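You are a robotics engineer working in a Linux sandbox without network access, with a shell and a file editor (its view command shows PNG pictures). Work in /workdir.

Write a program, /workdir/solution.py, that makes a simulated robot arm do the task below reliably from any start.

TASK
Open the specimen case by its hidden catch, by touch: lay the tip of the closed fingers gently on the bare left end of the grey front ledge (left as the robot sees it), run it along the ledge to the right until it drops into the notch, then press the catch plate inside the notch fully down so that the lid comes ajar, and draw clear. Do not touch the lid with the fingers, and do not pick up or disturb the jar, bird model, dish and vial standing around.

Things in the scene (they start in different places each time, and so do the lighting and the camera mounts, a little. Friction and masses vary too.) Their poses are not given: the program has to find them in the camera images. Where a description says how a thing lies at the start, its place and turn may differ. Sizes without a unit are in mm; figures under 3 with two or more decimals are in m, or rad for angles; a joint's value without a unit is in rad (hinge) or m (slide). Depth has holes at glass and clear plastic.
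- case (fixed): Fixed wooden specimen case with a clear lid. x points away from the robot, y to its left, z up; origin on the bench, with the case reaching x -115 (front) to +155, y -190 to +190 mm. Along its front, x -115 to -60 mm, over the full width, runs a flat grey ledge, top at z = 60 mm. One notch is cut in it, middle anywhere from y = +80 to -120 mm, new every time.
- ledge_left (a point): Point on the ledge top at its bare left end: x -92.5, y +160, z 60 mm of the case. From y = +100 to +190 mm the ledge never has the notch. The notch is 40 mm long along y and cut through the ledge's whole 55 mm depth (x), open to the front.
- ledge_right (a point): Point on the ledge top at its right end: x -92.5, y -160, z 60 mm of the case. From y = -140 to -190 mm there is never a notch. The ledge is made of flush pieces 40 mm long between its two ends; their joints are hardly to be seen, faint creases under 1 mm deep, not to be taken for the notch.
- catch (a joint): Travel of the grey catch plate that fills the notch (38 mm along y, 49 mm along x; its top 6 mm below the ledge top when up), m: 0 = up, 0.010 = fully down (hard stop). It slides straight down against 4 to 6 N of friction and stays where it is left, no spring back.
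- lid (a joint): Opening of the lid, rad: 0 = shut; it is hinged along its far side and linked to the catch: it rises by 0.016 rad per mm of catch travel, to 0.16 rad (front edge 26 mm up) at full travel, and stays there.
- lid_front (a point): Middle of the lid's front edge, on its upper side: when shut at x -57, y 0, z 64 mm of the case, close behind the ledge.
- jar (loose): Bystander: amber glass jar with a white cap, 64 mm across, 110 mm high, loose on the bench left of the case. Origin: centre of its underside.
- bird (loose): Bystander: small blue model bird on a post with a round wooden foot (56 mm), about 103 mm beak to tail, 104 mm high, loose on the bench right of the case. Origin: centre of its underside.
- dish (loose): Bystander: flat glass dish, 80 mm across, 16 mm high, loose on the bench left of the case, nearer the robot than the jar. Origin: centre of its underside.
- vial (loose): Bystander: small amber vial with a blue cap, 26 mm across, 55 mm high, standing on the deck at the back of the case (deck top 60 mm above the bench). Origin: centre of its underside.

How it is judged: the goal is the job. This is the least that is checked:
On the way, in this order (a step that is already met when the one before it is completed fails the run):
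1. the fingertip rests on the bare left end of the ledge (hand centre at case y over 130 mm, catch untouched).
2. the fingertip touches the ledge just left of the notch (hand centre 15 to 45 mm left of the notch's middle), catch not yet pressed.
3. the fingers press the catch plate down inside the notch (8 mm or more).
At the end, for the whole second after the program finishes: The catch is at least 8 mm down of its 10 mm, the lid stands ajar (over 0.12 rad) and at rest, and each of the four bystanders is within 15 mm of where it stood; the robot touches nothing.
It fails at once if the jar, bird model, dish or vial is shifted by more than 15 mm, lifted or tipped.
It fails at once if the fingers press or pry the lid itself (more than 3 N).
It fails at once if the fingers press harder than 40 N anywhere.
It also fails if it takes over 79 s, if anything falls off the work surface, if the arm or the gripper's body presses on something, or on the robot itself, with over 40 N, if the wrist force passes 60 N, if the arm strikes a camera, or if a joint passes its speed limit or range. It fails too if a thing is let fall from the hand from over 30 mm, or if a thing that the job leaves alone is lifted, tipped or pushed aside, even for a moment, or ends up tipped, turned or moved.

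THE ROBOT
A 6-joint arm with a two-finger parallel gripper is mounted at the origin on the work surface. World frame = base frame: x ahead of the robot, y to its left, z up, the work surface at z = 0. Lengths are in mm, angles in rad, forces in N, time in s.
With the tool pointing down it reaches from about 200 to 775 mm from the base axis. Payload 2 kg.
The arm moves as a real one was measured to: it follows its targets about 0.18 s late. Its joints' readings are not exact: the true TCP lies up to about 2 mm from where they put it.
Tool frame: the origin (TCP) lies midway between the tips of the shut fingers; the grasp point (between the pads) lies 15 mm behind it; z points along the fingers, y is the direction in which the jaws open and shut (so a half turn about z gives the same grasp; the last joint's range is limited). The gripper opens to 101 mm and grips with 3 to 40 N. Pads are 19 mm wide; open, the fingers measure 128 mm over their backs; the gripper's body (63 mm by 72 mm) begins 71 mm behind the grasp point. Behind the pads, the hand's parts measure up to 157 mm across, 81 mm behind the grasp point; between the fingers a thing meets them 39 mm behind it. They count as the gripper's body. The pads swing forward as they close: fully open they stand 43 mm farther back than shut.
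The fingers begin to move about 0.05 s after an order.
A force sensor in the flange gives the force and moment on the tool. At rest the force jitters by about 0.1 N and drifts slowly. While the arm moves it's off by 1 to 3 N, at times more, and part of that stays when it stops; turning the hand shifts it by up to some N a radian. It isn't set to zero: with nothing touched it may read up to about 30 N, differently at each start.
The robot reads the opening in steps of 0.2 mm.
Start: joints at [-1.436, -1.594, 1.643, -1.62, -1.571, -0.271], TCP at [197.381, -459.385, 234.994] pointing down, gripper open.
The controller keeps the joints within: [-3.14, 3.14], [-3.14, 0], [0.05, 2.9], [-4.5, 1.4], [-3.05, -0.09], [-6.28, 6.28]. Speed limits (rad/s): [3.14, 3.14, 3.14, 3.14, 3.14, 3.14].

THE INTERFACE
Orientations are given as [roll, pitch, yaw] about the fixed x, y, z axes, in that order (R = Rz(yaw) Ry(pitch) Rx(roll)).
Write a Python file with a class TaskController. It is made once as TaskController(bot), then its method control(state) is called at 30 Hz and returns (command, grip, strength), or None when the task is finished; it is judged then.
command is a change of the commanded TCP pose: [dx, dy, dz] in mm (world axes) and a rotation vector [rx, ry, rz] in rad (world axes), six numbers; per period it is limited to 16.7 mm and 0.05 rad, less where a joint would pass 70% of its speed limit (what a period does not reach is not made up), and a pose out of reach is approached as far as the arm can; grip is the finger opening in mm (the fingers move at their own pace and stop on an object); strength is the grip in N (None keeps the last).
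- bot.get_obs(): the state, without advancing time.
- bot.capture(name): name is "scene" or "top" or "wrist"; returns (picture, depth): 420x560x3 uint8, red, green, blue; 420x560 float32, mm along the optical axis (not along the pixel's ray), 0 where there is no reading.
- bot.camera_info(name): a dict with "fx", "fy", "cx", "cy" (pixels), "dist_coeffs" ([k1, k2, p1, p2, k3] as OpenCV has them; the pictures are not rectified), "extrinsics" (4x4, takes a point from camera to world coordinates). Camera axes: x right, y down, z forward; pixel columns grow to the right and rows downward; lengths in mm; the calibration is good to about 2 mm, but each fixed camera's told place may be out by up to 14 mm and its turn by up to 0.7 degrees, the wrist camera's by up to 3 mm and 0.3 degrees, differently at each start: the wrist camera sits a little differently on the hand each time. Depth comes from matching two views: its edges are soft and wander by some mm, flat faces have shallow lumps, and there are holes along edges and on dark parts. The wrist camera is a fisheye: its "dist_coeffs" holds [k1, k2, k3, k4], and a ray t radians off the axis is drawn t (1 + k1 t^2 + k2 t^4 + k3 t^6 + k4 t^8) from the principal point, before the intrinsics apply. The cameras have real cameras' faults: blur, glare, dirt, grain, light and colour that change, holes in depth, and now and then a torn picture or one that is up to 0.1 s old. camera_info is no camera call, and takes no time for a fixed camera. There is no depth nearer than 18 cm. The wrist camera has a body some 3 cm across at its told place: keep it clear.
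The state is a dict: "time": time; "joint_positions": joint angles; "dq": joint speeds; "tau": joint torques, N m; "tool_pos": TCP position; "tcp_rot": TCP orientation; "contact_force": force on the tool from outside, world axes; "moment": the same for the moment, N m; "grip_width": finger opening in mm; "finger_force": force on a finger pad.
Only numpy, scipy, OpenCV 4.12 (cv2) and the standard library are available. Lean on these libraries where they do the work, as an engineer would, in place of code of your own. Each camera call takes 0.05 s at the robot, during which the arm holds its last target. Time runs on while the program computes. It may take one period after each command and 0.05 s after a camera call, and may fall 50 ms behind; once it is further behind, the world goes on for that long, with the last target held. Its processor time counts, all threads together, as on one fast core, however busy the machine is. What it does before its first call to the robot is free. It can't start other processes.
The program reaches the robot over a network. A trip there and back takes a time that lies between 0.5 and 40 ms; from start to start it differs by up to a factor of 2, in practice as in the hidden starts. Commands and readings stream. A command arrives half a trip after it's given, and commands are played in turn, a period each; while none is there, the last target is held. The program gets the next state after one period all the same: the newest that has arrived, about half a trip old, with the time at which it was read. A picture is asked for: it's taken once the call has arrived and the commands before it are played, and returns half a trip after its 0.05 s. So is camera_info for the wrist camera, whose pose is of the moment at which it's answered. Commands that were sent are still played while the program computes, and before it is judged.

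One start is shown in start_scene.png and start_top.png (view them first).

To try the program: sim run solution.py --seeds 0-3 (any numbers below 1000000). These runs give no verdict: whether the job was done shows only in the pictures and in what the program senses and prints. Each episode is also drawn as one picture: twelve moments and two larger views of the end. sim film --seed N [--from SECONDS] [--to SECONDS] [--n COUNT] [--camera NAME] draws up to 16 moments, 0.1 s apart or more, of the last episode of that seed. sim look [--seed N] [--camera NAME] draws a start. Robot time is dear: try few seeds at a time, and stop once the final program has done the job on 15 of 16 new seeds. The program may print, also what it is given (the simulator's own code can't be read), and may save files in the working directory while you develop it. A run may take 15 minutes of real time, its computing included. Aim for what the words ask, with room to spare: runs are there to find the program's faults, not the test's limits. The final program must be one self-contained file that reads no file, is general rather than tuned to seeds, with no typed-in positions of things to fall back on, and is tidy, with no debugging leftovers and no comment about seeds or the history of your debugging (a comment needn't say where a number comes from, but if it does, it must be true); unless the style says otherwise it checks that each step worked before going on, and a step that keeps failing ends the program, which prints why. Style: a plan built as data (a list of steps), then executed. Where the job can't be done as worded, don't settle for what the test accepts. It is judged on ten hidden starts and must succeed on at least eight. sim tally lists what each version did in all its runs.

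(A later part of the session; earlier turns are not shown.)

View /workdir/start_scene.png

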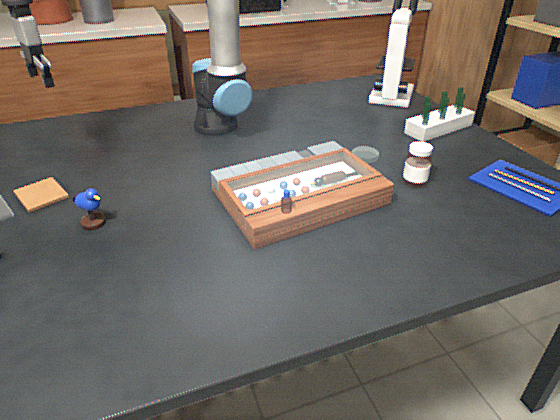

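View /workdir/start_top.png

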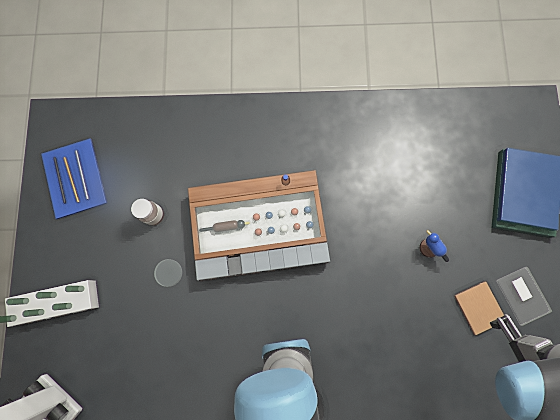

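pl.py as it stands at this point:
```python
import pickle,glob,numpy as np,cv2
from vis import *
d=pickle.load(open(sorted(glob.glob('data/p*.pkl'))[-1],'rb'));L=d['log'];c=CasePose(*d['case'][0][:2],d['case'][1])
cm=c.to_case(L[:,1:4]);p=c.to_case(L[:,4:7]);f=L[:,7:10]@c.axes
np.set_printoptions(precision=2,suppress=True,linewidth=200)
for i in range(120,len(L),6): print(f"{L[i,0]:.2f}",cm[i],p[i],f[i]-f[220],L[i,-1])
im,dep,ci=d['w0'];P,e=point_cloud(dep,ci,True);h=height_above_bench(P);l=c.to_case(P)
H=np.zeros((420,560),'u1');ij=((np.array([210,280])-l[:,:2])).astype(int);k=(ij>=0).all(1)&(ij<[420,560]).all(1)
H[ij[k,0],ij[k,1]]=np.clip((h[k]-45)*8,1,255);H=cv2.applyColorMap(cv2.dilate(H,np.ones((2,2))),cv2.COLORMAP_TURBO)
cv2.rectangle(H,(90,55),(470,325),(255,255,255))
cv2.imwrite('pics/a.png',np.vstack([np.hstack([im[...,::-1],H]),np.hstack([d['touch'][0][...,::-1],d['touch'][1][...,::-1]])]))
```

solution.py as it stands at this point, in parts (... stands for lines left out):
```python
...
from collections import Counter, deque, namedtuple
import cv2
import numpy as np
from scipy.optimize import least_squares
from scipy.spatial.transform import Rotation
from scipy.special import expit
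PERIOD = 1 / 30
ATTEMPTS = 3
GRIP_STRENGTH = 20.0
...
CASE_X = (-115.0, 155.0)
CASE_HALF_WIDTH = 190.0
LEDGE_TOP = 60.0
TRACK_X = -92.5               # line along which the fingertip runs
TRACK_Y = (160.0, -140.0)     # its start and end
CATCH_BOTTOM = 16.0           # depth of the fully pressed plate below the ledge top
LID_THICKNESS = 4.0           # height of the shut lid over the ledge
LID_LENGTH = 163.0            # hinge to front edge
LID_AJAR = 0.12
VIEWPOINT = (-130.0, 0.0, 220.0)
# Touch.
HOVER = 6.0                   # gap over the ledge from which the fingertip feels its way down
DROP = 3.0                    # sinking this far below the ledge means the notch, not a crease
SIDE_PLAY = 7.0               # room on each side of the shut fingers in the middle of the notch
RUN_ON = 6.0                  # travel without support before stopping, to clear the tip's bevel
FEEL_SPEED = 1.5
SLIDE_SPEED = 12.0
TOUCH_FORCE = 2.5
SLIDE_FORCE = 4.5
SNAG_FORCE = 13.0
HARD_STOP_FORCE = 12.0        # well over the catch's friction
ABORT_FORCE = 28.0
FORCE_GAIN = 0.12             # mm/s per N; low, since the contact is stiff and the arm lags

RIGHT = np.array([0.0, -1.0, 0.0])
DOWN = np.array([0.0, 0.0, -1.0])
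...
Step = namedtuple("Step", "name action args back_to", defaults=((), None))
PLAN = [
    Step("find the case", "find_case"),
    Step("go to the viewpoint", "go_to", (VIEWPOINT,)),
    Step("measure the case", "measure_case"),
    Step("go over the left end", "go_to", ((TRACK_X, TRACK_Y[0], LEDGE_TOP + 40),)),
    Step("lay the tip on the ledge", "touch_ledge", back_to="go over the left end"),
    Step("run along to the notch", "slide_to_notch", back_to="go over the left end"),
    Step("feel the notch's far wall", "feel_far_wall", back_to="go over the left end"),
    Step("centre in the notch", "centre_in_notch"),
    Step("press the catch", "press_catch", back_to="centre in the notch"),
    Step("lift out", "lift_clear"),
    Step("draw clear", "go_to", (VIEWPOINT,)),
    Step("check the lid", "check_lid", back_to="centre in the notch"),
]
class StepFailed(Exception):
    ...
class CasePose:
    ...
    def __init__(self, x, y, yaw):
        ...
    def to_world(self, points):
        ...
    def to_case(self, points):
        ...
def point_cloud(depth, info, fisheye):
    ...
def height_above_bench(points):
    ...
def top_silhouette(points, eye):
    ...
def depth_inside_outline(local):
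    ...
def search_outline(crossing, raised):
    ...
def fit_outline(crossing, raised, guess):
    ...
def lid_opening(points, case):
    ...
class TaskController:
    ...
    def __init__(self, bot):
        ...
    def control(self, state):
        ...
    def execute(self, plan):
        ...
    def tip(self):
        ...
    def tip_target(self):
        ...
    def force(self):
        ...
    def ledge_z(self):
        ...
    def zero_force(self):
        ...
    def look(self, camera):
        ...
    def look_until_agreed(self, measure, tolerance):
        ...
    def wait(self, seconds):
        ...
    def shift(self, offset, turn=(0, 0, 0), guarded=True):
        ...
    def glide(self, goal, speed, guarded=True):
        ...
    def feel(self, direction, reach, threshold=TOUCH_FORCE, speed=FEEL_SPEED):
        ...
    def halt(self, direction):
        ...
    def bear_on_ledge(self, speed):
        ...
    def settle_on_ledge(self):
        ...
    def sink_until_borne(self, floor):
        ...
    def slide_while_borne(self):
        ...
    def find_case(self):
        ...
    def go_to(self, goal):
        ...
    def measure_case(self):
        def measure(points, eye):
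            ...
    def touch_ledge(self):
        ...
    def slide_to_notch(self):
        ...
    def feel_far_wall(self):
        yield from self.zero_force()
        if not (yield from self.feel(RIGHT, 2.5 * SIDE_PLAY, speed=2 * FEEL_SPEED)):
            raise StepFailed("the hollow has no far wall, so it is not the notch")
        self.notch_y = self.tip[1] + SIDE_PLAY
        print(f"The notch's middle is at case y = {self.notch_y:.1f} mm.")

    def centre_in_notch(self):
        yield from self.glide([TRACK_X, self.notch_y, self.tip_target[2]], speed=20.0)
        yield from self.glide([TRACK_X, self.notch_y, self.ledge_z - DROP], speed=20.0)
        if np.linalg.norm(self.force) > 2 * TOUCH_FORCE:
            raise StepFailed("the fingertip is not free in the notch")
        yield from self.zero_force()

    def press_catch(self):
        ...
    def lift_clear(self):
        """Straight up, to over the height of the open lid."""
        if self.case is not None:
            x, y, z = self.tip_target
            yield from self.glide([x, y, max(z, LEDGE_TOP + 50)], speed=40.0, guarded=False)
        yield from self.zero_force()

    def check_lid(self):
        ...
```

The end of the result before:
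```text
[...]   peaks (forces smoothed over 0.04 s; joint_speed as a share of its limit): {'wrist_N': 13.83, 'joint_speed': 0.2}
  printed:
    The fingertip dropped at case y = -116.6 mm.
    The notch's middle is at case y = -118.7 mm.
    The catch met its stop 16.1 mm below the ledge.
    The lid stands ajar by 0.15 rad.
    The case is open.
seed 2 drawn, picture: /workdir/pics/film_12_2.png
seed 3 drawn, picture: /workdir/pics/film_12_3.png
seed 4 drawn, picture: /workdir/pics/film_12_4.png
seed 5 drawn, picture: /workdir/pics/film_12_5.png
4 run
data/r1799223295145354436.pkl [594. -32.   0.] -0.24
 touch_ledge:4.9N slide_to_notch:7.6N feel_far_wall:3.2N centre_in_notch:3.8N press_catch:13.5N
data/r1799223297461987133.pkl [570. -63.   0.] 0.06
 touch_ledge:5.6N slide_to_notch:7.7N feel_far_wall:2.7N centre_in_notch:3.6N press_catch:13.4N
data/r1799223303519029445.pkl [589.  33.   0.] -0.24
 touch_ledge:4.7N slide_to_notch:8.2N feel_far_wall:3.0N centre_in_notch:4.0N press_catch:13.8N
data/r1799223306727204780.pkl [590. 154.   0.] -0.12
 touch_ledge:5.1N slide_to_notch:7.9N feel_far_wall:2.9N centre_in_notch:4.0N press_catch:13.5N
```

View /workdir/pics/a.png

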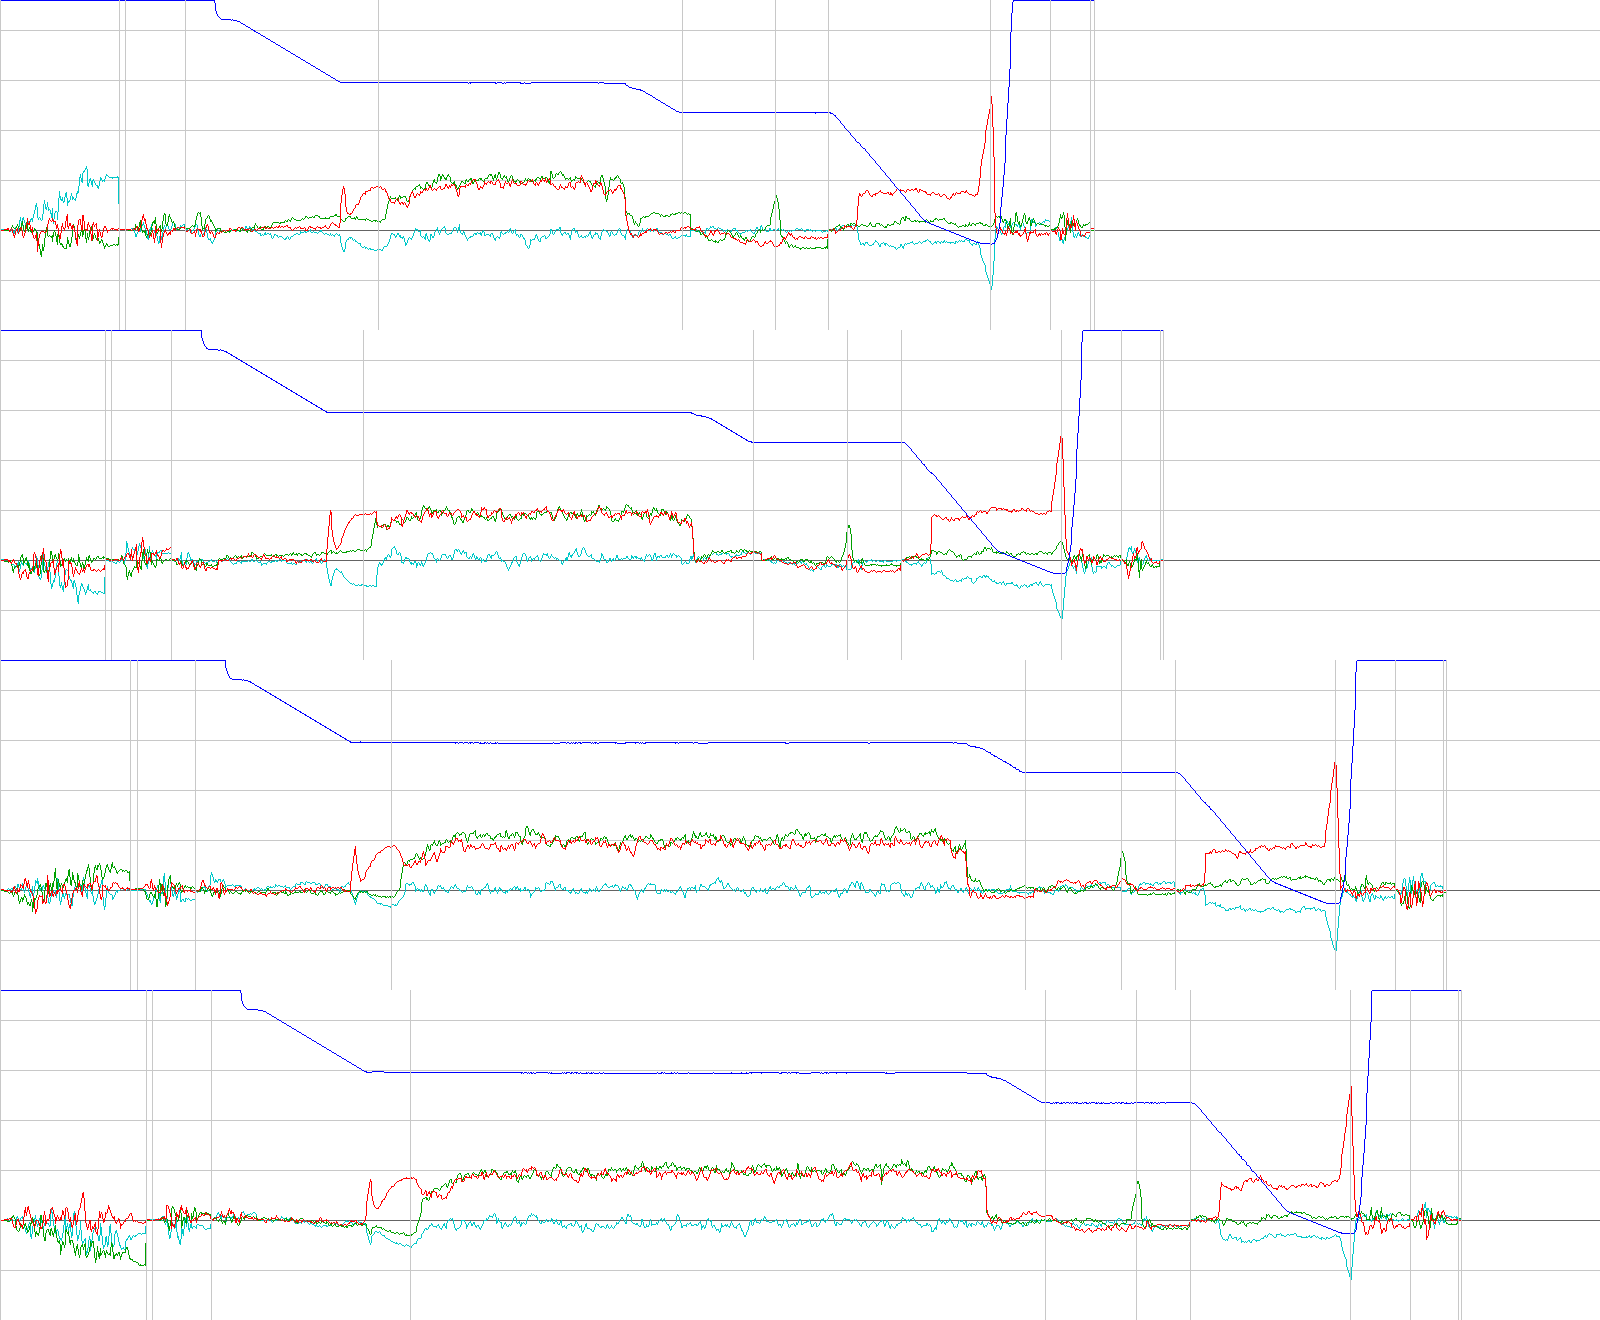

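```bash
cd /workdir; python3 - <<'E'
s=open('solution.py').read()
def rep(a,b):
    global s
    assert s.count(a)==1,a
    s=s.replace(a,b)
rep('TOUCH_FORCE = 2.5\n','TOUCH_FORCE = 3.0\nWALL_FORCE = 4.5\n')
rep('2.5 * SIDE_PLAY, speed=2 * FEEL_SPEED','2.5 * SIDE_PLAY, WALL_FORCE, speed=2 * FEEL_SPEED')
rep('> 2 * TOUCH_FORCE:','> 2 * TOUCH_FORCE:')
rep('''        """Straight up, to over the height of the open lid."""''','''        """Straight up, to above the height of the open lid."""''')
open('solution.py','w').write(s)
E
sim run solution.py --seeds 100-107
```

```text
seed 100: ran (55.3 s, 0.37 s of it while the program computed)
  peaks (forces smoothed over 0.04 s; joint_speed as a share of its limit): {'wrist_N': 13.08, 'joint_speed': 0.18}
  printed:
    The fingertip dropped at case y = -77.4 mm.
    The notch's middle is at case y = -79.8 mm.
    The catch met its stop 16.1 mm below the ledge.
    The lid stands ajar by 0.15 rad.
    The case is open.
seed 101: ran (55.17 s, 0.35 s of it while the program computed)
  peaks (forces smoothed over 0.04 s; joint_speed as a share of its limit): {'wrist_N': 14.26, 'joint_speed': 0.18}
  printed:
    The fingertip dropped at case y = -77.8 mm.
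    The notch's middle is at case y = -80.5 mm.
    The catch met its stop 16.1 mm below the ledge.
    The lid stands ajar by 0.15 rad.
    The case is open.
seed 102: ran (46.08 s, 0.35 s of it while the program computed)
  peaks (forces smoothed over 0.04 s; joint_speed as a share of its limit): {'wrist_N': 13.43, 'joint_speed': 0.2}
  printed:
    The fingertip dropped at case y = 41.8 mm.
    The notch's middle is at case y = 39.7 mm.
    The catch met its stop 16.1 mm below the ledge.
    The lid stands ajar by 0.15 rad.
    The case is open.
seed 103: ran (44.79 s, 0.42 s of it while the program computed)
  peaks (forces smoothed over 0.04 s; joint_speed as a share of its limit): {'wrist_N': 14.51, 'joint_speed': 0.17}
  printed:
    The fingertip dropped at case y = 43.8 mm.
    The notch's middle is at case y = 40.9 mm.
    The catch met its stop 16.1 mm below the ledge.
    The lid stands ajar by 0.15 rad.
    The case is open.
seed 104: ran (42.2 s, 0.37 s of it while the program computed)
  peaks (forces smoothed over 0.04 s; joint_speed as a share of its limit): {'wrist_N': 14.39, 'joint_speed': 0.18}
  printed:
    The fingertip dropped at case y = 81.4 mm.
    The notch's middle is at case y = 79.2 mm.
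    The catch met its stop 16.1 mm below the ledge.
    The lid stands ajar by 0.15 rad.
    The case is open.
seed 105: ran (59.19 s, 0.33 s of it while the program computed)
  peaks (forces smoothed over 0.04 s; joint_speed as a share of its limit): {'wrist_N': 13.79, 'joint_speed': 0.18}
  printed:
    The fingertip dropped at case y = -115.0 mm.
    The notch's middle is at case y = -117.6 mm.
    The catch met its stop 16.1 mm below the ledge.
    The lid stands ajar by 0.15 rad.
    The case is open.
seed 106: ran (41.8 s, 0.33 s of it while the program computed)
  peaks (forces smoothed over 0.04 s; joint_speed as a share of its limit): {'wrist_N': 13.84, 'joint_speed': 0.18}
  printed:
    The fingertip dropped at case y = 81.4 mm.
    The notch's middle is at case y = 79.3 mm.
    The catch met its stop 16.1 mm below the ledge.
    The lid stands ajar by 0.15 rad.
    The case is open.
seed 107: ran (42.31 s, 0.35 s of it while the program computed)
  peaks (forces smoothed over 0.04 s; joint_speed as a share of its limit): {'wrist_N': 14.83, 'joint_speed': 0.19}
  printed:
    The fingertip dropped at case y = 81.8 mm.
    The notch's middle is at case y = 79.1 mm.
    The catch met its stop 16.1 mm below the ledge.
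    The lid stands ajar by 0.15 rad.
    The case is open.
seed 100 drawn, picture: /workdir/pics/film_20_100.png
seed 101 drawn, picture: /workdir/pics/film_20_101.png
seed 102 drawn, picture: /workdir/pics/film_20_102.png
seed 103 drawn, picture: /workdir/pics/film_20_103.png
seed 104 drawn, picture: /workdir/pics/film_20_104.png
seed 105 drawn, picture: /workdir/pics/film_20_105.png
seed 106 drawn, picture: /workdir/pics/film_20_106.png
seed 107 drawn, picture: /workdir/pics/film_20_107.png
8 run
```

View /workdir/pics/film_20_105.png

```bash
cd /workdir; sim film --seed 104 --from 14 --to 39 --n 9 --camera wrist; cat solution.py
```

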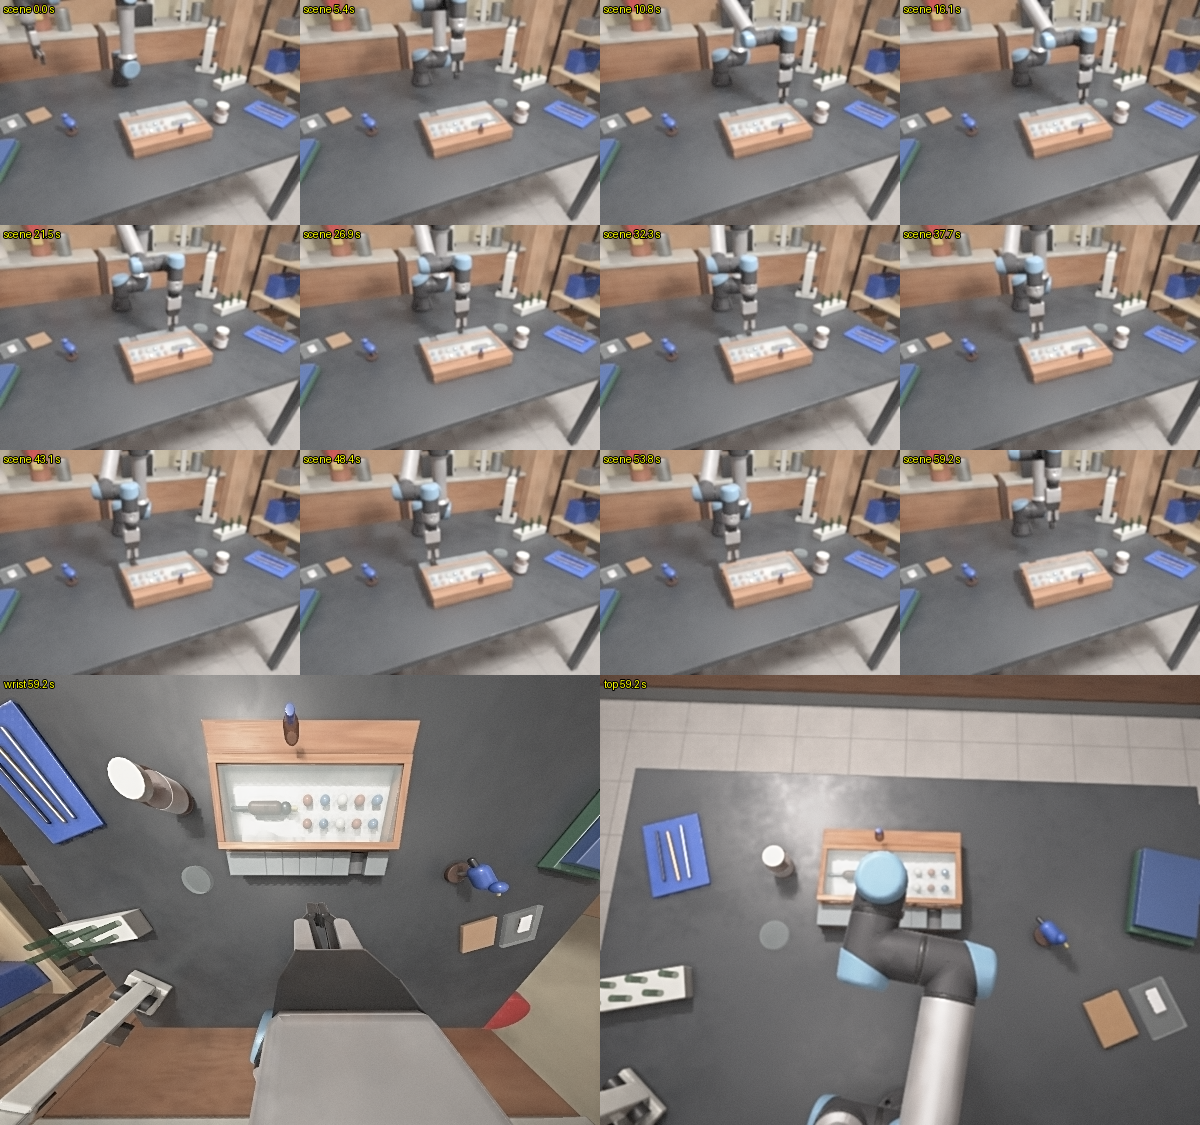

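```text
picture: /workdir/pics/part_1_104.png
"""Open the specimen case by its hidden catch.

The cameras locate the case and confirm at the end that the lid is ajar. The notch is found,
and the catch pressed, by touch. The hand points down with its shut jaws in line with the
ledge, so that its narrow side faces the lid. Units: mm, rad, N, s.
"""
from collections import Counter, deque, namedtuple

import cv2
import numpy as np
from scipy.optimize import least_squares
from scipy.spatial.transform import Rotation
from scipy.special import expit

PERIOD = 1 / 30
ATTEMPTS = 3
GRIP_STRENGTH = 20.0

# The case, in its own frame.
CASE_X = (-115.0, 155.0)
CASE_HALF_WIDTH = 190.0
LEDGE_TOP = 60.0
TRACK_X = -92.5               # line along which the fingertip runs
TRACK_Y = (160.0, -140.0)     # its start and end
CATCH_BOTTOM = 16.0           # depth of the fully pressed plate below the ledge top
LID_THICKNESS = 4.0           # height of the shut lid over the ledge
LID_LENGTH = 163.0            # hinge to front edge
LID_AJAR = 0.12
VIEWPOINT = (-130.0, 0.0, 220.0)

# Touch.
HOVER = 6.0                   # gap over the ledge from which the fingertip feels its way down
DROP = 3.0                    # sinking this far below the ledge means the notch, not a crease
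SIDE_PLAY = 7.0               # room on each side of the shut fingers in the middle of the notch
RUN_ON = 6.0                  # travel without support before stopping, to clear the tip's bevel
FEEL_SPEED = 1.5
SLIDE_SPEED = 12.0
TOUCH_FORCE = 3.0
WALL_FORCE = 4.5
SLIDE_FORCE = 4.5
SNAG_FORCE = 13.0
HARD_STOP_FORCE = 12.0        # well over the catch's friction
ABORT_FORCE = 28.0
FORCE_GAIN = 0.12             # mm/s per N; low, since the contact is stiff and the arm lags

RIGHT = np.array([0.0, -1.0, 0.0])
DOWN = np.array([0.0, 0.0, -1.0])

# A step names a TaskController method, and the step to go back to if it fails (None: itself).
Step = namedtuple("Step", "name action args back_to", defaults=((), None))

PLAN = [
    Step("find the case", "find_case"),
    Step("go to the viewpoint", "go_to", (VIEWPOINT,)),
    Step("measure the case", "measure_case"),
    Step("go over the left end", "go_to", ((TRACK_X, TRACK_Y[0], LEDGE_TOP + 40),)),
    Step("lay the tip on the ledge", "touch_ledge", back_to="go over the left end"),
    Step("run along to the notch", "slide_to_notch", back_to="go over the left end"),
    Step("feel the notch's far wall", "feel_far_wall", back_to="go over the left end"),
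    Step("centre in the notch", "centre_in_notch"),
    Step("press the catch", "press_catch", back_to="centre in the notch"),
    Step("lift out", "lift_clear"),
    Step("draw clear", "go_to", (VIEWPOINT,)),
    Step("check the lid", "check_lid", back_to="centre in the notch"),
]


class StepFailed(Exception):
    """A step's own check showed that it did not work."""


class CasePose:
    """Place of the case on the bench: origin (x, y) and turn about the vertical."""

    def __init__(self, x, y, yaw):
        self.origin = np.array([x, y, 0.0])
        self.yaw = yaw
        self.axes = Rotation.from_euler("z", yaw).as_matrix()

    def to_world(self, points):
        return np.asarray(points, float) @ self.axes.T + self.origin

    def to_case(self, points):
        return (np.asarray(points, float) - self.origin) @ self.axes


def point_cloud(depth, info, fisheye):
    """World points of all pixels that have depth, and the camera's place."""
    rows, cols = np.nonzero(depth > 0)
    if len(rows) < 5000:
        raise StepFailed("the depth picture is nearly empty")
    pixels = np.stack([cols, rows], axis=-1).astype(float)[:, None]
    matrix = np.array([[info["fx"], 0, info["cx"]], [0, info["fy"], info["cy"]], [0, 0, 1.0]])
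    undistort = cv2.fisheye.undistortPoints if fisheye else cv2.undistortPoints
    rays = undistort(pixels, matrix, np.asarray(info["dist_coeffs"], float))[:, 0]
    local = np.column_stack([rays, np.ones(len(rays))]) * depth[rows, cols, None]
    local = local[np.linalg.norm(rays, axis=1) < 2.0]  # the fisheye's rim is unreliable
    pose = np.asarray(info["extrinsics"])
    return local @ pose[:3, :3].T + pose[:3, 3], pose[:3, 3]


def height_above_bench(points):
    """Heights over a plane fitted to the bench, which takes out the camera's tilt and z error."""
    design = np.column_stack([points[:, :2], np.ones(len(points))])
    height = points[:, 2]
    for band in (35.0, 15.0, 8.0, 5.0):
        bench = np.abs(height) < band
        if bench.sum() < 1000:
            raise StepFailed("the bench is not in the picture")
        plane = np.linalg.lstsq(design[bench][::5], points[bench, 2][::5], rcond=None)[0]
        height = points[:, 2] - design @ plane
    return height


def top_silhouette(points, eye):
    """Where each ray crosses the level of the case's top, and whether it ends there (1) or on the bench (0)."""
    height = height_above_bench(points)
    keep = (height > -20) & (height < LEDGE_TOP + 20)
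    points, height = points[keep], height[keep]
    share = (LEDGE_TOP - height) / (eye[2] - points[:, 2])
    crossing = points + share[:, None] * (eye - points)
    return crossing, (height > LEDGE_TOP / 2).astype(float)


def depth_inside_outline(local):
    """Distance of case-frame points from the case's outline, positive inside."""
    x, y = local[..., 0], local[..., 1]
    return np.minimum(np.minimum(x - CASE_X[0], CASE_X[1] - x), CASE_HALF_WIDTH - np.abs(y))


def search_outline(crossing, raised):
    """Rough case pose: match its outline, at every turn, against a plan view of the arm's reach."""
    cell, band, half = 5.0, 30.0, 58
    edges = np.arange(-100, 1201, cell), np.arange(-800, 801, cell)
    votes = np.histogram2d(crossing[:, 0], crossing[:, 1], edges, weights=2 * raised - 1)[0]
    plan_view = np.sign(votes).astype(np.float32)
    grid = np.mgrid[-half:half + 1, -half:half + 1, 0:1][..., 0].transpose(1, 2, 0) * cell
    candidates = []
    for yaw in np.radians(np.arange(-60, 61, 3)):
        inside = depth_inside_outline(CasePose(0, 0, yaw).to_case(grid))
        template = (np.sign(inside) * (np.abs(inside) < band)).astype(np.float32)
        _, score, _, (col, row) = cv2.minMaxLoc(cv2.matchTemplate(plan_view, template, cv2.TM_CCORR))
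        candidates.append((score, edges[0][row + half] + cell / 2, edges[1][col + half] + cell / 2, yaw))
    return CasePose(*max(candidates)[1:])


def fit_outline(crossing, raised, guess):
    """Refine a case pose on the silhouette's edges; fails if the front or a side is not seen to fit."""
    pose = guess
    for band, softness in ((45.0, 6.0), (15.0, 2.0)):
        near = np.abs(depth_inside_outline(pose.to_case(crossing))) < band
        if near.sum() < 500:
            raise StepFailed("the case's outline is not in the picture")
        points, labels = crossing[near], raised[near]
        fit = least_squares(
            lambda p: expit(depth_inside_outline(CasePose(*p).to_case(points)) / softness) - labels,
            [*pose.origin[:2], pose.yaw], x_scale=[1, 1, 0.005], max_nfev=25)
        pose = CasePose(*fit.x)

    local = pose.to_case(crossing)
    inside = depth_inside_outline(local)
    sides = {"front": local[:, 0] < CASE_X[0] + 20,
             "left": local[:, 1] > CASE_HALF_WIDTH - 20,
             "right": local[:, 1] < 20 - CASE_HALF_WIDTH}
    for name, side in sides.items():
        for sign, expected in ((1, 1.0), (-1, 0.0)):
            strip = side & (np.abs(sign * inside - 13) < 7)
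            if strip.sum() < 30 or np.mean(raised[strip] == expected) < 0.8:
                raise StepFailed(f"the case's {name} edge does not fit the picture")
    return pose


def lid_opening(points, case):
    """The lid's angle, from how high the front bar of its frame stands over the ledge."""
    x, y, z = case.to_case(points).T
    on_case = (np.abs(y) < CASE_HALF_WIDTH - 30) & (z > LEDGE_TOP - 10) & (z < LEDGE_TOP + 50)
    ledge = z[on_case & (np.abs(x - TRACK_X) < 15)]
    bar = z[on_case & (x > -54) & (x < -44)]
    if min(len(ledge), len(bar)) < 100:
        raise StepFailed("the lid's front edge is not in the picture")
    return (np.median(bar) - np.median(ledge) - LID_THICKNESS) / LID_LENGTH


class TaskController:
    """Runs PLAN. Its steps are generators that yield one command per control period."""

    def __init__(self, bot):
        self.bot = bot
        self.state = bot.get_obs()
        self.target = np.array(self.state["tool_pos"], float)
        self.target_turn = Rotation.from_euler("xyz", self.state["tcp_rot"])
        self.readings = deque(maxlen=10)
        self.force_zero = np.array(self.state["contact_force"], float)
        self.case = None
        self.ledge_heights = deque(maxlen=60)
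        self.notch_y = None
        self.commands = self.execute(PLAN)

    def control(self, state):
        self.state = state
        self.readings.append(state["contact_force"])
        command = next(self.commands, None)
        if command is None:
            return None
        self.target = self.target + command[:3]
        self.target_turn = Rotation.from_rotvec(command[3:]) * self.target_turn
        return command, 0.0, GRIP_STRENGTH

    def execute(self, plan):
        names = [step.name for step in plan]
        failures = Counter()
        index = 0
        while index < len(plan):
            step = plan[index]
            try:
                yield from getattr(self, step.action)(*step.args)
                index += 1
            except StepFailed as reason:
                failures[step.name] += 1
                print(f"'{step.name}' failed: {reason}")
                yield from self.lift_clear()
                if failures[step.name] == ATTEMPTS:
                    print(f"Giving up: '{step.name}' failed {ATTEMPTS} times.")
                    return
                index = names.index(step.back_to or step.name)
        print("The case is open.")

    # ---- Sensing, in the case's frame ----

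    @property
    def tip(self):
        return self.case.to_case(self.state["tool_pos"])

    @property
    def tip_target(self):
        return self.case.to_case(self.target)

    @property
    def force(self):
        return (np.mean(list(self.readings)[-2:], axis=0) - self.force_zero) @ self.case.axes

    @property
    def ledge_z(self):
        """Height of the ledge where the tip last bore on it, as the arm's own readings have it."""
        return np.median(self.ledge_heights)

    def zero_force(self):
        """Take the sensor's zero; the hand must be free."""
        yield from self.wait(self.readings.maxlen * PERIOD)
        self.force_zero = np.mean(self.readings, axis=0)

    def look(self, camera):
        _, depth = self.bot.capture(camera)
        return point_cloud(depth, self.bot.camera_info(camera), fisheye=camera == "wrist")

    def look_until_agreed(self, measure, tolerance):
        """Mean of two wrist measurements that agree, which keeps a torn picture from counting."""
        results, reason = [], "the pictures disagree"
        for _ in range(5):
            yield from self.wait(PERIOD)
            try:
                result = np.array(measure(*self.look("wrist")))
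            except StepFailed as error:
                reason = error
                continue
            for earlier in results:
                if np.all(np.abs(result - earlier) < tolerance):
                    return (result + earlier) / 2
            results.append(result)
        raise StepFailed(reason)

    # ---- Motion, in the case's frame ----

    def wait(self, seconds):
        for _ in range(round(seconds / PERIOD)):
            yield np.zeros(6)

    def shift(self, offset, turn=(0, 0, 0), guarded=True):
        """Move the target for one period."""
        if guarded and np.linalg.norm(self.force) > ABORT_FORCE:
            raise StepFailed(f"unexpected force of {np.linalg.norm(self.force):.0f} N")
        yield np.concatenate([self.case.axes @ offset, turn])

    def glide(self, goal, speed, guarded=True):
        """Smooth straight move at a mean speed, turning the hand square to the case on the way."""
        offset = np.asarray(goal) - self.tip_target
        square = Rotation.from_euler("xyz", [np.pi, 0, self.case.yaw])
        turn = (square * self.target_turn.inv()).as_rotvec()
        duration = max(np.linalg.norm(offset) / speed, np.linalg.norm(turn) / 0.5, 0.5)
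        phase = np.linspace(0, np.pi, round(duration / PERIOD) + 1)
        for share in np.diff(-np.cos(phase) / 2):
            yield from self.shift(offset * share, turn * share, guarded)
        yield from self.wait(0.4)

    def feel(self, direction, reach, threshold=TOUCH_FORCE, speed=FEEL_SPEED):
        """Creep on until something pushes back. Returns whether it did within reach."""
        for _ in range(round(reach / (speed * PERIOD))):
            if -self.force @ direction > threshold:
                yield from self.halt(direction)
                return True
            yield from self.shift(direction * speed * PERIOD)
        return False

    def halt(self, direction):
        """Take back the target's lead over the lagging arm, so that it stops short."""
        lead = (self.tip_target - self.tip) @ direction
        yield from self.shift(-direction * max(lead, 0.0), guarded=False)

    def bear_on_ledge(self, speed):
        """One period of holding the sliding force while moving right."""
        sink = FORCE_GAIN * (SLIDE_FORCE - self.force[2])
        yield from self.shift((RIGHT * speed + DOWN * sink) * PERIOD)

    def settle_on_ledge(self):
        """Bring the force up to the sliding force. Returns whether something bears the tip."""
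        borne = 0
        for _ in range(round(2.0 / PERIOD)):
            yield from self.bear_on_ledge(0.0)
            borne = borne + 1 if abs(self.force[2] - SLIDE_FORCE) < 1.0 else 0
            if borne * PERIOD > 0.3:
                return True
        return False

    def sink_until_borne(self, floor):
        """Lower the tip until it rests on something. Returns False if it gets down to `floor` instead."""
        for _ in range(ATTEMPTS):
            if not (yield from self.feel(DOWN, self.tip_target[2] - floor)):
                return False
            if (yield from self.settle_on_ledge()):
                return True
        raise StepFailed("the force on the fingertip does not settle")

    def slide_while_borne(self):
        """Run right until the ledge has stopped bearing the tip, or until the tip snags."""
        needed = round(RUN_ON / (SLIDE_SPEED * PERIOD))
        unborne = deque(maxlen=needed + 5)
        speed = 0.0
        while sum(unborne) < needed:
            if self.tip[1] < TRACK_Y[1]:
                raise StepFailed("the ledge's right end was reached without a drop")
            if self.force[1] > SNAG_FORCE:
                yield from self.halt(RIGHT)
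                yield from self.glide(self.tip_target - SIDE_PLAY * RIGHT, speed=SLIDE_SPEED)
                return
            speed = min(speed + SLIDE_SPEED * PERIOD, SLIDE_SPEED)
            yield from self.bear_on_ledge(speed)
            unborne.append(self.force[2] < SLIDE_FORCE / 2)
            if not unborne[-1]:
                self.ledge_heights.append(self.tip[2])

    # ---- Steps ----

    def find_case(self):
        yield from self.wait(PERIOD)
        silhouette = top_silhouette(*self.look("top"))
        self.case = fit_outline(*silhouette, search_outline(*silhouette))

    def go_to(self, goal):
        yield from self.glide(goal, speed=140.0)
        yield from self.zero_force()
        miss = np.linalg.norm(self.tip - goal)
        if miss > 2.0:
            self.target = np.array(self.state["tool_pos"], float)
            self.target_turn = Rotation.from_euler("xyz", self.state["tcp_rot"])
            raise StepFailed(f"the hand stopped {miss:.0f} mm from its goal")

    def measure_case(self):
        def measure(points, eye):
            pose = fit_outline(*top_silhouette(points, eye), self.case)
            return [*pose.origin[:2], pose.yaw]

        self.case = CasePose(*(yield from self.look_until_agreed(measure, [2.0, 2.0, 0.01])))

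    def touch_ledge(self):
        if self.state["grip_width"] > 2.0:
            raise StepFailed("the fingers are not shut")
        yield from self.glide([*self.tip_target[:2], LEDGE_TOP + HOVER], speed=30.0)
        yield from self.zero_force()
        if not (yield from self.sink_until_borne(LEDGE_TOP - HOVER)):
            raise StepFailed("there is no ledge under the fingertip")
        if self.tip[2] > LEDGE_TOP + LID_THICKNESS:
            raise StepFailed(f"contact at z = {self.tip[2]:.1f} mm is too high for the ledge")
        self.ledge_heights.append(self.tip[2])
        yield from self.wait(0.3)

    def slide_to_notch(self):
        """Slide under light force; wherever the support goes, stop and see whether the tip drops."""
        while True:
            yield from self.slide_while_borne()
            if not (yield from self.sink_until_borne(self.ledge_z - DROP)):
                break
        yield from self.wait(0.3)
        print(f"The fingertip dropped at case y = {self.tip[1]:.1f} mm.")

    def feel_far_wall(self):
        yield from self.zero_force()
        if not (yield from self.feel(RIGHT, 2.5 * SIDE_PLAY, WALL_FORCE, speed=2 * FEEL_SPEED)):
            raise StepFailed("the hollow has no far wall, so it is not the notch")
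        self.notch_y = self.tip[1] + SIDE_PLAY
        print(f"The notch's middle is at case y = {self.notch_y:.1f} mm.")

    def centre_in_notch(self):
        yield from self.glide([TRACK_X, self.notch_y, self.tip_target[2]], speed=20.0)
        yield from self.glide([TRACK_X, self.notch_y, self.ledge_z - DROP], speed=20.0)
        if np.linalg.norm(self.force) > 2 * TOUCH_FORCE:
            raise StepFailed("the fingertip is not free in the notch")
        yield from self.zero_force()

    def press_catch(self):
        brisk_reach = self.tip_target[2] - (self.ledge_z - CATCH_BOTTOM + 2.0)
        stopped = yield from self.feel(DOWN, brisk_reach, HARD_STOP_FORCE, speed=3.0)
        if not stopped:
            stopped = yield from self.feel(DOWN, 5.0, HARD_STOP_FORCE, speed=1.0)
        depth = self.ledge_z - self.tip[2]
        if not stopped or depth < CATCH_BOTTOM - 1.2:
            raise StepFailed(f"no hard stop at the catch's full travel (tip {depth:.1f} mm below the ledge)")
        print(f"The catch met its stop {depth:.1f} mm below the ledge.")

    def lift_clear(self):
        """Straight up, to above the height of the open lid."""
        if self.case is not None:
            x, y, z = self.tip_target
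            yield from self.glide([x, y, max(z, LEDGE_TOP + 50)], speed=40.0, guarded=False)
        yield from self.zero_force()

    def check_lid(self):
        opening = yield from self.look_until_agreed(lambda points, _: lid_opening(points, self.case), 0.01)
        if opening < LID_AJAR:
            raise StepFailed(f"the lid is open by only {opening:.2f} rad")
        print(f"The lid stands ajar by {opening:.2f} rad.")
```

View /workdir/pics/part_1_104.png

```bash
cd /workdir; python3 - <<'E'
s=open('solution.py').read()
a='''    def to_world(self, points):
        return np.asarray(points, float) @ self.axes.T + self.origin

'''
assert a in s; s=s.replace(a,''); assert 'to_world' not in s
open('solution.py','w').write(s)
E
sim run solution.py --seeds 108-115; sim tally
python3 - <<'E'
import cv2,glob,numpy as np
T=[]
for s in range(100,116):
    im=cv2.imread(glob.glob(f'pics/film_*_{s}.png')[0])
    T.append(np.hstack([im[:225,:300],im[450:675,900:]]))
cv2.imwrite('pics/a.png',np.vstack([np.hstack(T[i:i+2]) for i in range(0,16,2)]))
E
```

View /workdir/pics/a.png

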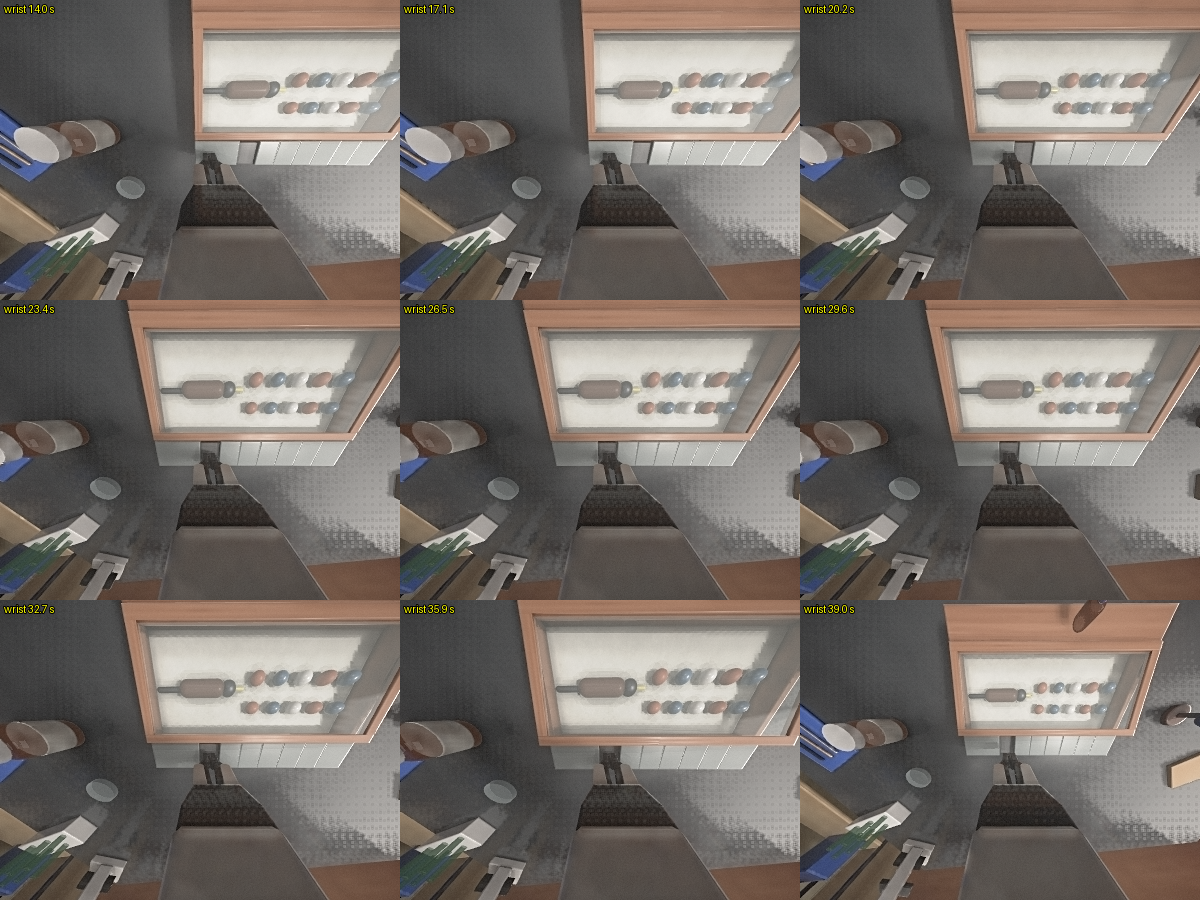

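```text
seed 108: ran (45.05 s, 0.35 s of it while the program computed)
  peaks (forces smoothed over 0.04 s; joint_speed as a share of its limit): {'wrist_N': 13.91, 'joint_speed': 0.16}
  printed:
    The fingertip dropped at case y = 41.4 mm.
    The notch's middle is at case y = 38.9 mm.
    The catch met its stop 16.1 mm below the ledge.
    The lid stands ajar by 0.15 rad.
    The case is open.
seed 109: ran (50.81 s, 0.33 s of it while the program computed)
  peaks (forces smoothed over 0.04 s; joint_speed as a share of its limit): {'wrist_N': 14.76, 'joint_speed': 0.18}
  printed:
    The fingertip dropped at case y = -34.6 mm.
    The notch's middle is at case y = -36.9 mm.
    The catch met its stop 16.1 mm below the ledge.
    The lid stands ajar by 0.15 rad.
    The case is open.
seed 110: ran (55.53 s, 0.35 s of it while the program computed)
  peaks (forces smoothed over 0.04 s; joint_speed as a share of its limit): {'wrist_N': 14.38, 'joint_speed': 0.18}
  printed:
    The fingertip dropped at case y = -78.2 mm.
    The notch's middle is at case y = -80.6 mm.
    The catch met its stop 16.1 mm below the ledge.
    The lid stands ajar by 0.15 rad.
    The case is open.
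seed 111: ran (48.1 s, 0.33 s of it while the program computed)
  peaks (forces smoothed over 0.04 s; joint_speed as a share of its limit): {'wrist_N': 13.44, 'joint_speed': 0.18}
  printed:
    The fingertip dropped at case y = 1.8 mm.
    The notch's middle is at case y = -0.8 mm.
    The catch met its stop 16.1 mm below the ledge.
    The lid stands ajar by 0.15 rad.
    The case is open.
seed 112: ran (42.04 s, 0.35 s of it while the program computed)
  peaks (forces smoothed over 0.04 s; joint_speed as a share of its limit): {'wrist_N': 13.53, 'joint_speed': 0.19}
  printed:
    The fingertip dropped at case y = 83.4 mm.
    The notch's middle is at case y = 81.2 mm.
    The catch met its stop 16.1 mm below the ledge.
    The lid stands ajar by 0.15 rad.
    The case is open.
seed 113: ran (51.12 s, 0.32 s of it while the program computed)
  peaks (forces smoothed over 0.04 s; joint_speed as a share of its limit): {'wrist_N': 13.97, 'joint_speed': 0.16}
  printed:
    The fingertip dropped at case y = -36.6 mm.
    The notch's middle is at case y = -39.3 mm.
    The catch met its stop 16.1 mm below the ledge.
    The lid stands ajar by 0.15 rad.
    The case is open.
seed 114: stopped at 79.00 s: out of time (79.0 s, 0.33 s of it while the program computed)
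  peaks (forces smoothed over 0.04 s; joint_speed as a share of its limit): {'wrist_N': 24.75, 'joint_speed': 0.15}
seed 115: ran (48.62 s, 0.34 s of it while the program computed)
  peaks (forces smoothed over 0.04 s; joint_speed as a share of its limit): {'wrist_N': 14.06, 'joint_speed': 0.17}
  printed:
    The fingertip dropped at case y = 2.2 mm.
    The notch's middle is at case y = -0.8 mm.
    The catch met its stop 16.1 mm below the ledge.
    The lid stands ajar by 0.15 rad.
    The case is open.
seed 108 drawn, picture: /workdir/pics/film_28_108.png
seed 109 drawn, picture: /workdir/pics/film_28_109.png
seed 110 drawn, picture: /workdir/pics/film_28_110.png
seed 111 drawn, picture: /workdir/pics/film_28_111.png
seed 112 drawn, picture: /workdir/pics/film_28_112.png
seed 113 drawn, picture: /workdir/pics/film_28_113.png
seed 114 drawn, picture: /workdir/pics/film_28_114.png
seed 115 drawn, picture: /workdir/pics/film_28_115.png
8 run
version 1, grab.py: 4 runs, on seeds 0-3; peak wrist force 0 N, highest fall 0 mm, largest shift of a thing to be left alone 0 mm
version 2, probe.py: 1 runs, on seeds 0; peak wrist force 10 N, highest fall 0 mm, largest shift of a thing to be left alone 0 mm
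version 3, dbg.py: 3 runs, on seeds 0-2; peak wrist force 16 N, highest fall 0 mm, largest shift of a thing to be left alone 0 mm
version 4, dbg.py: 4 runs, on seeds 2-5; peak wrist force 15 N, highest fall 0 mm, largest shift of a thing to be left alone 0 mm
version 5, solution.py: 8 runs, on seeds 100-107; peak wrist force 15 N, highest fall 0 mm, largest shift of a thing to be left alone 0 mm
version 6, solution.py as it stands: 8 runs, on seeds 108-115; peak wrist force 25 N, highest fall 0 mm, largest shift of a thing to be left alone 0 mm
```

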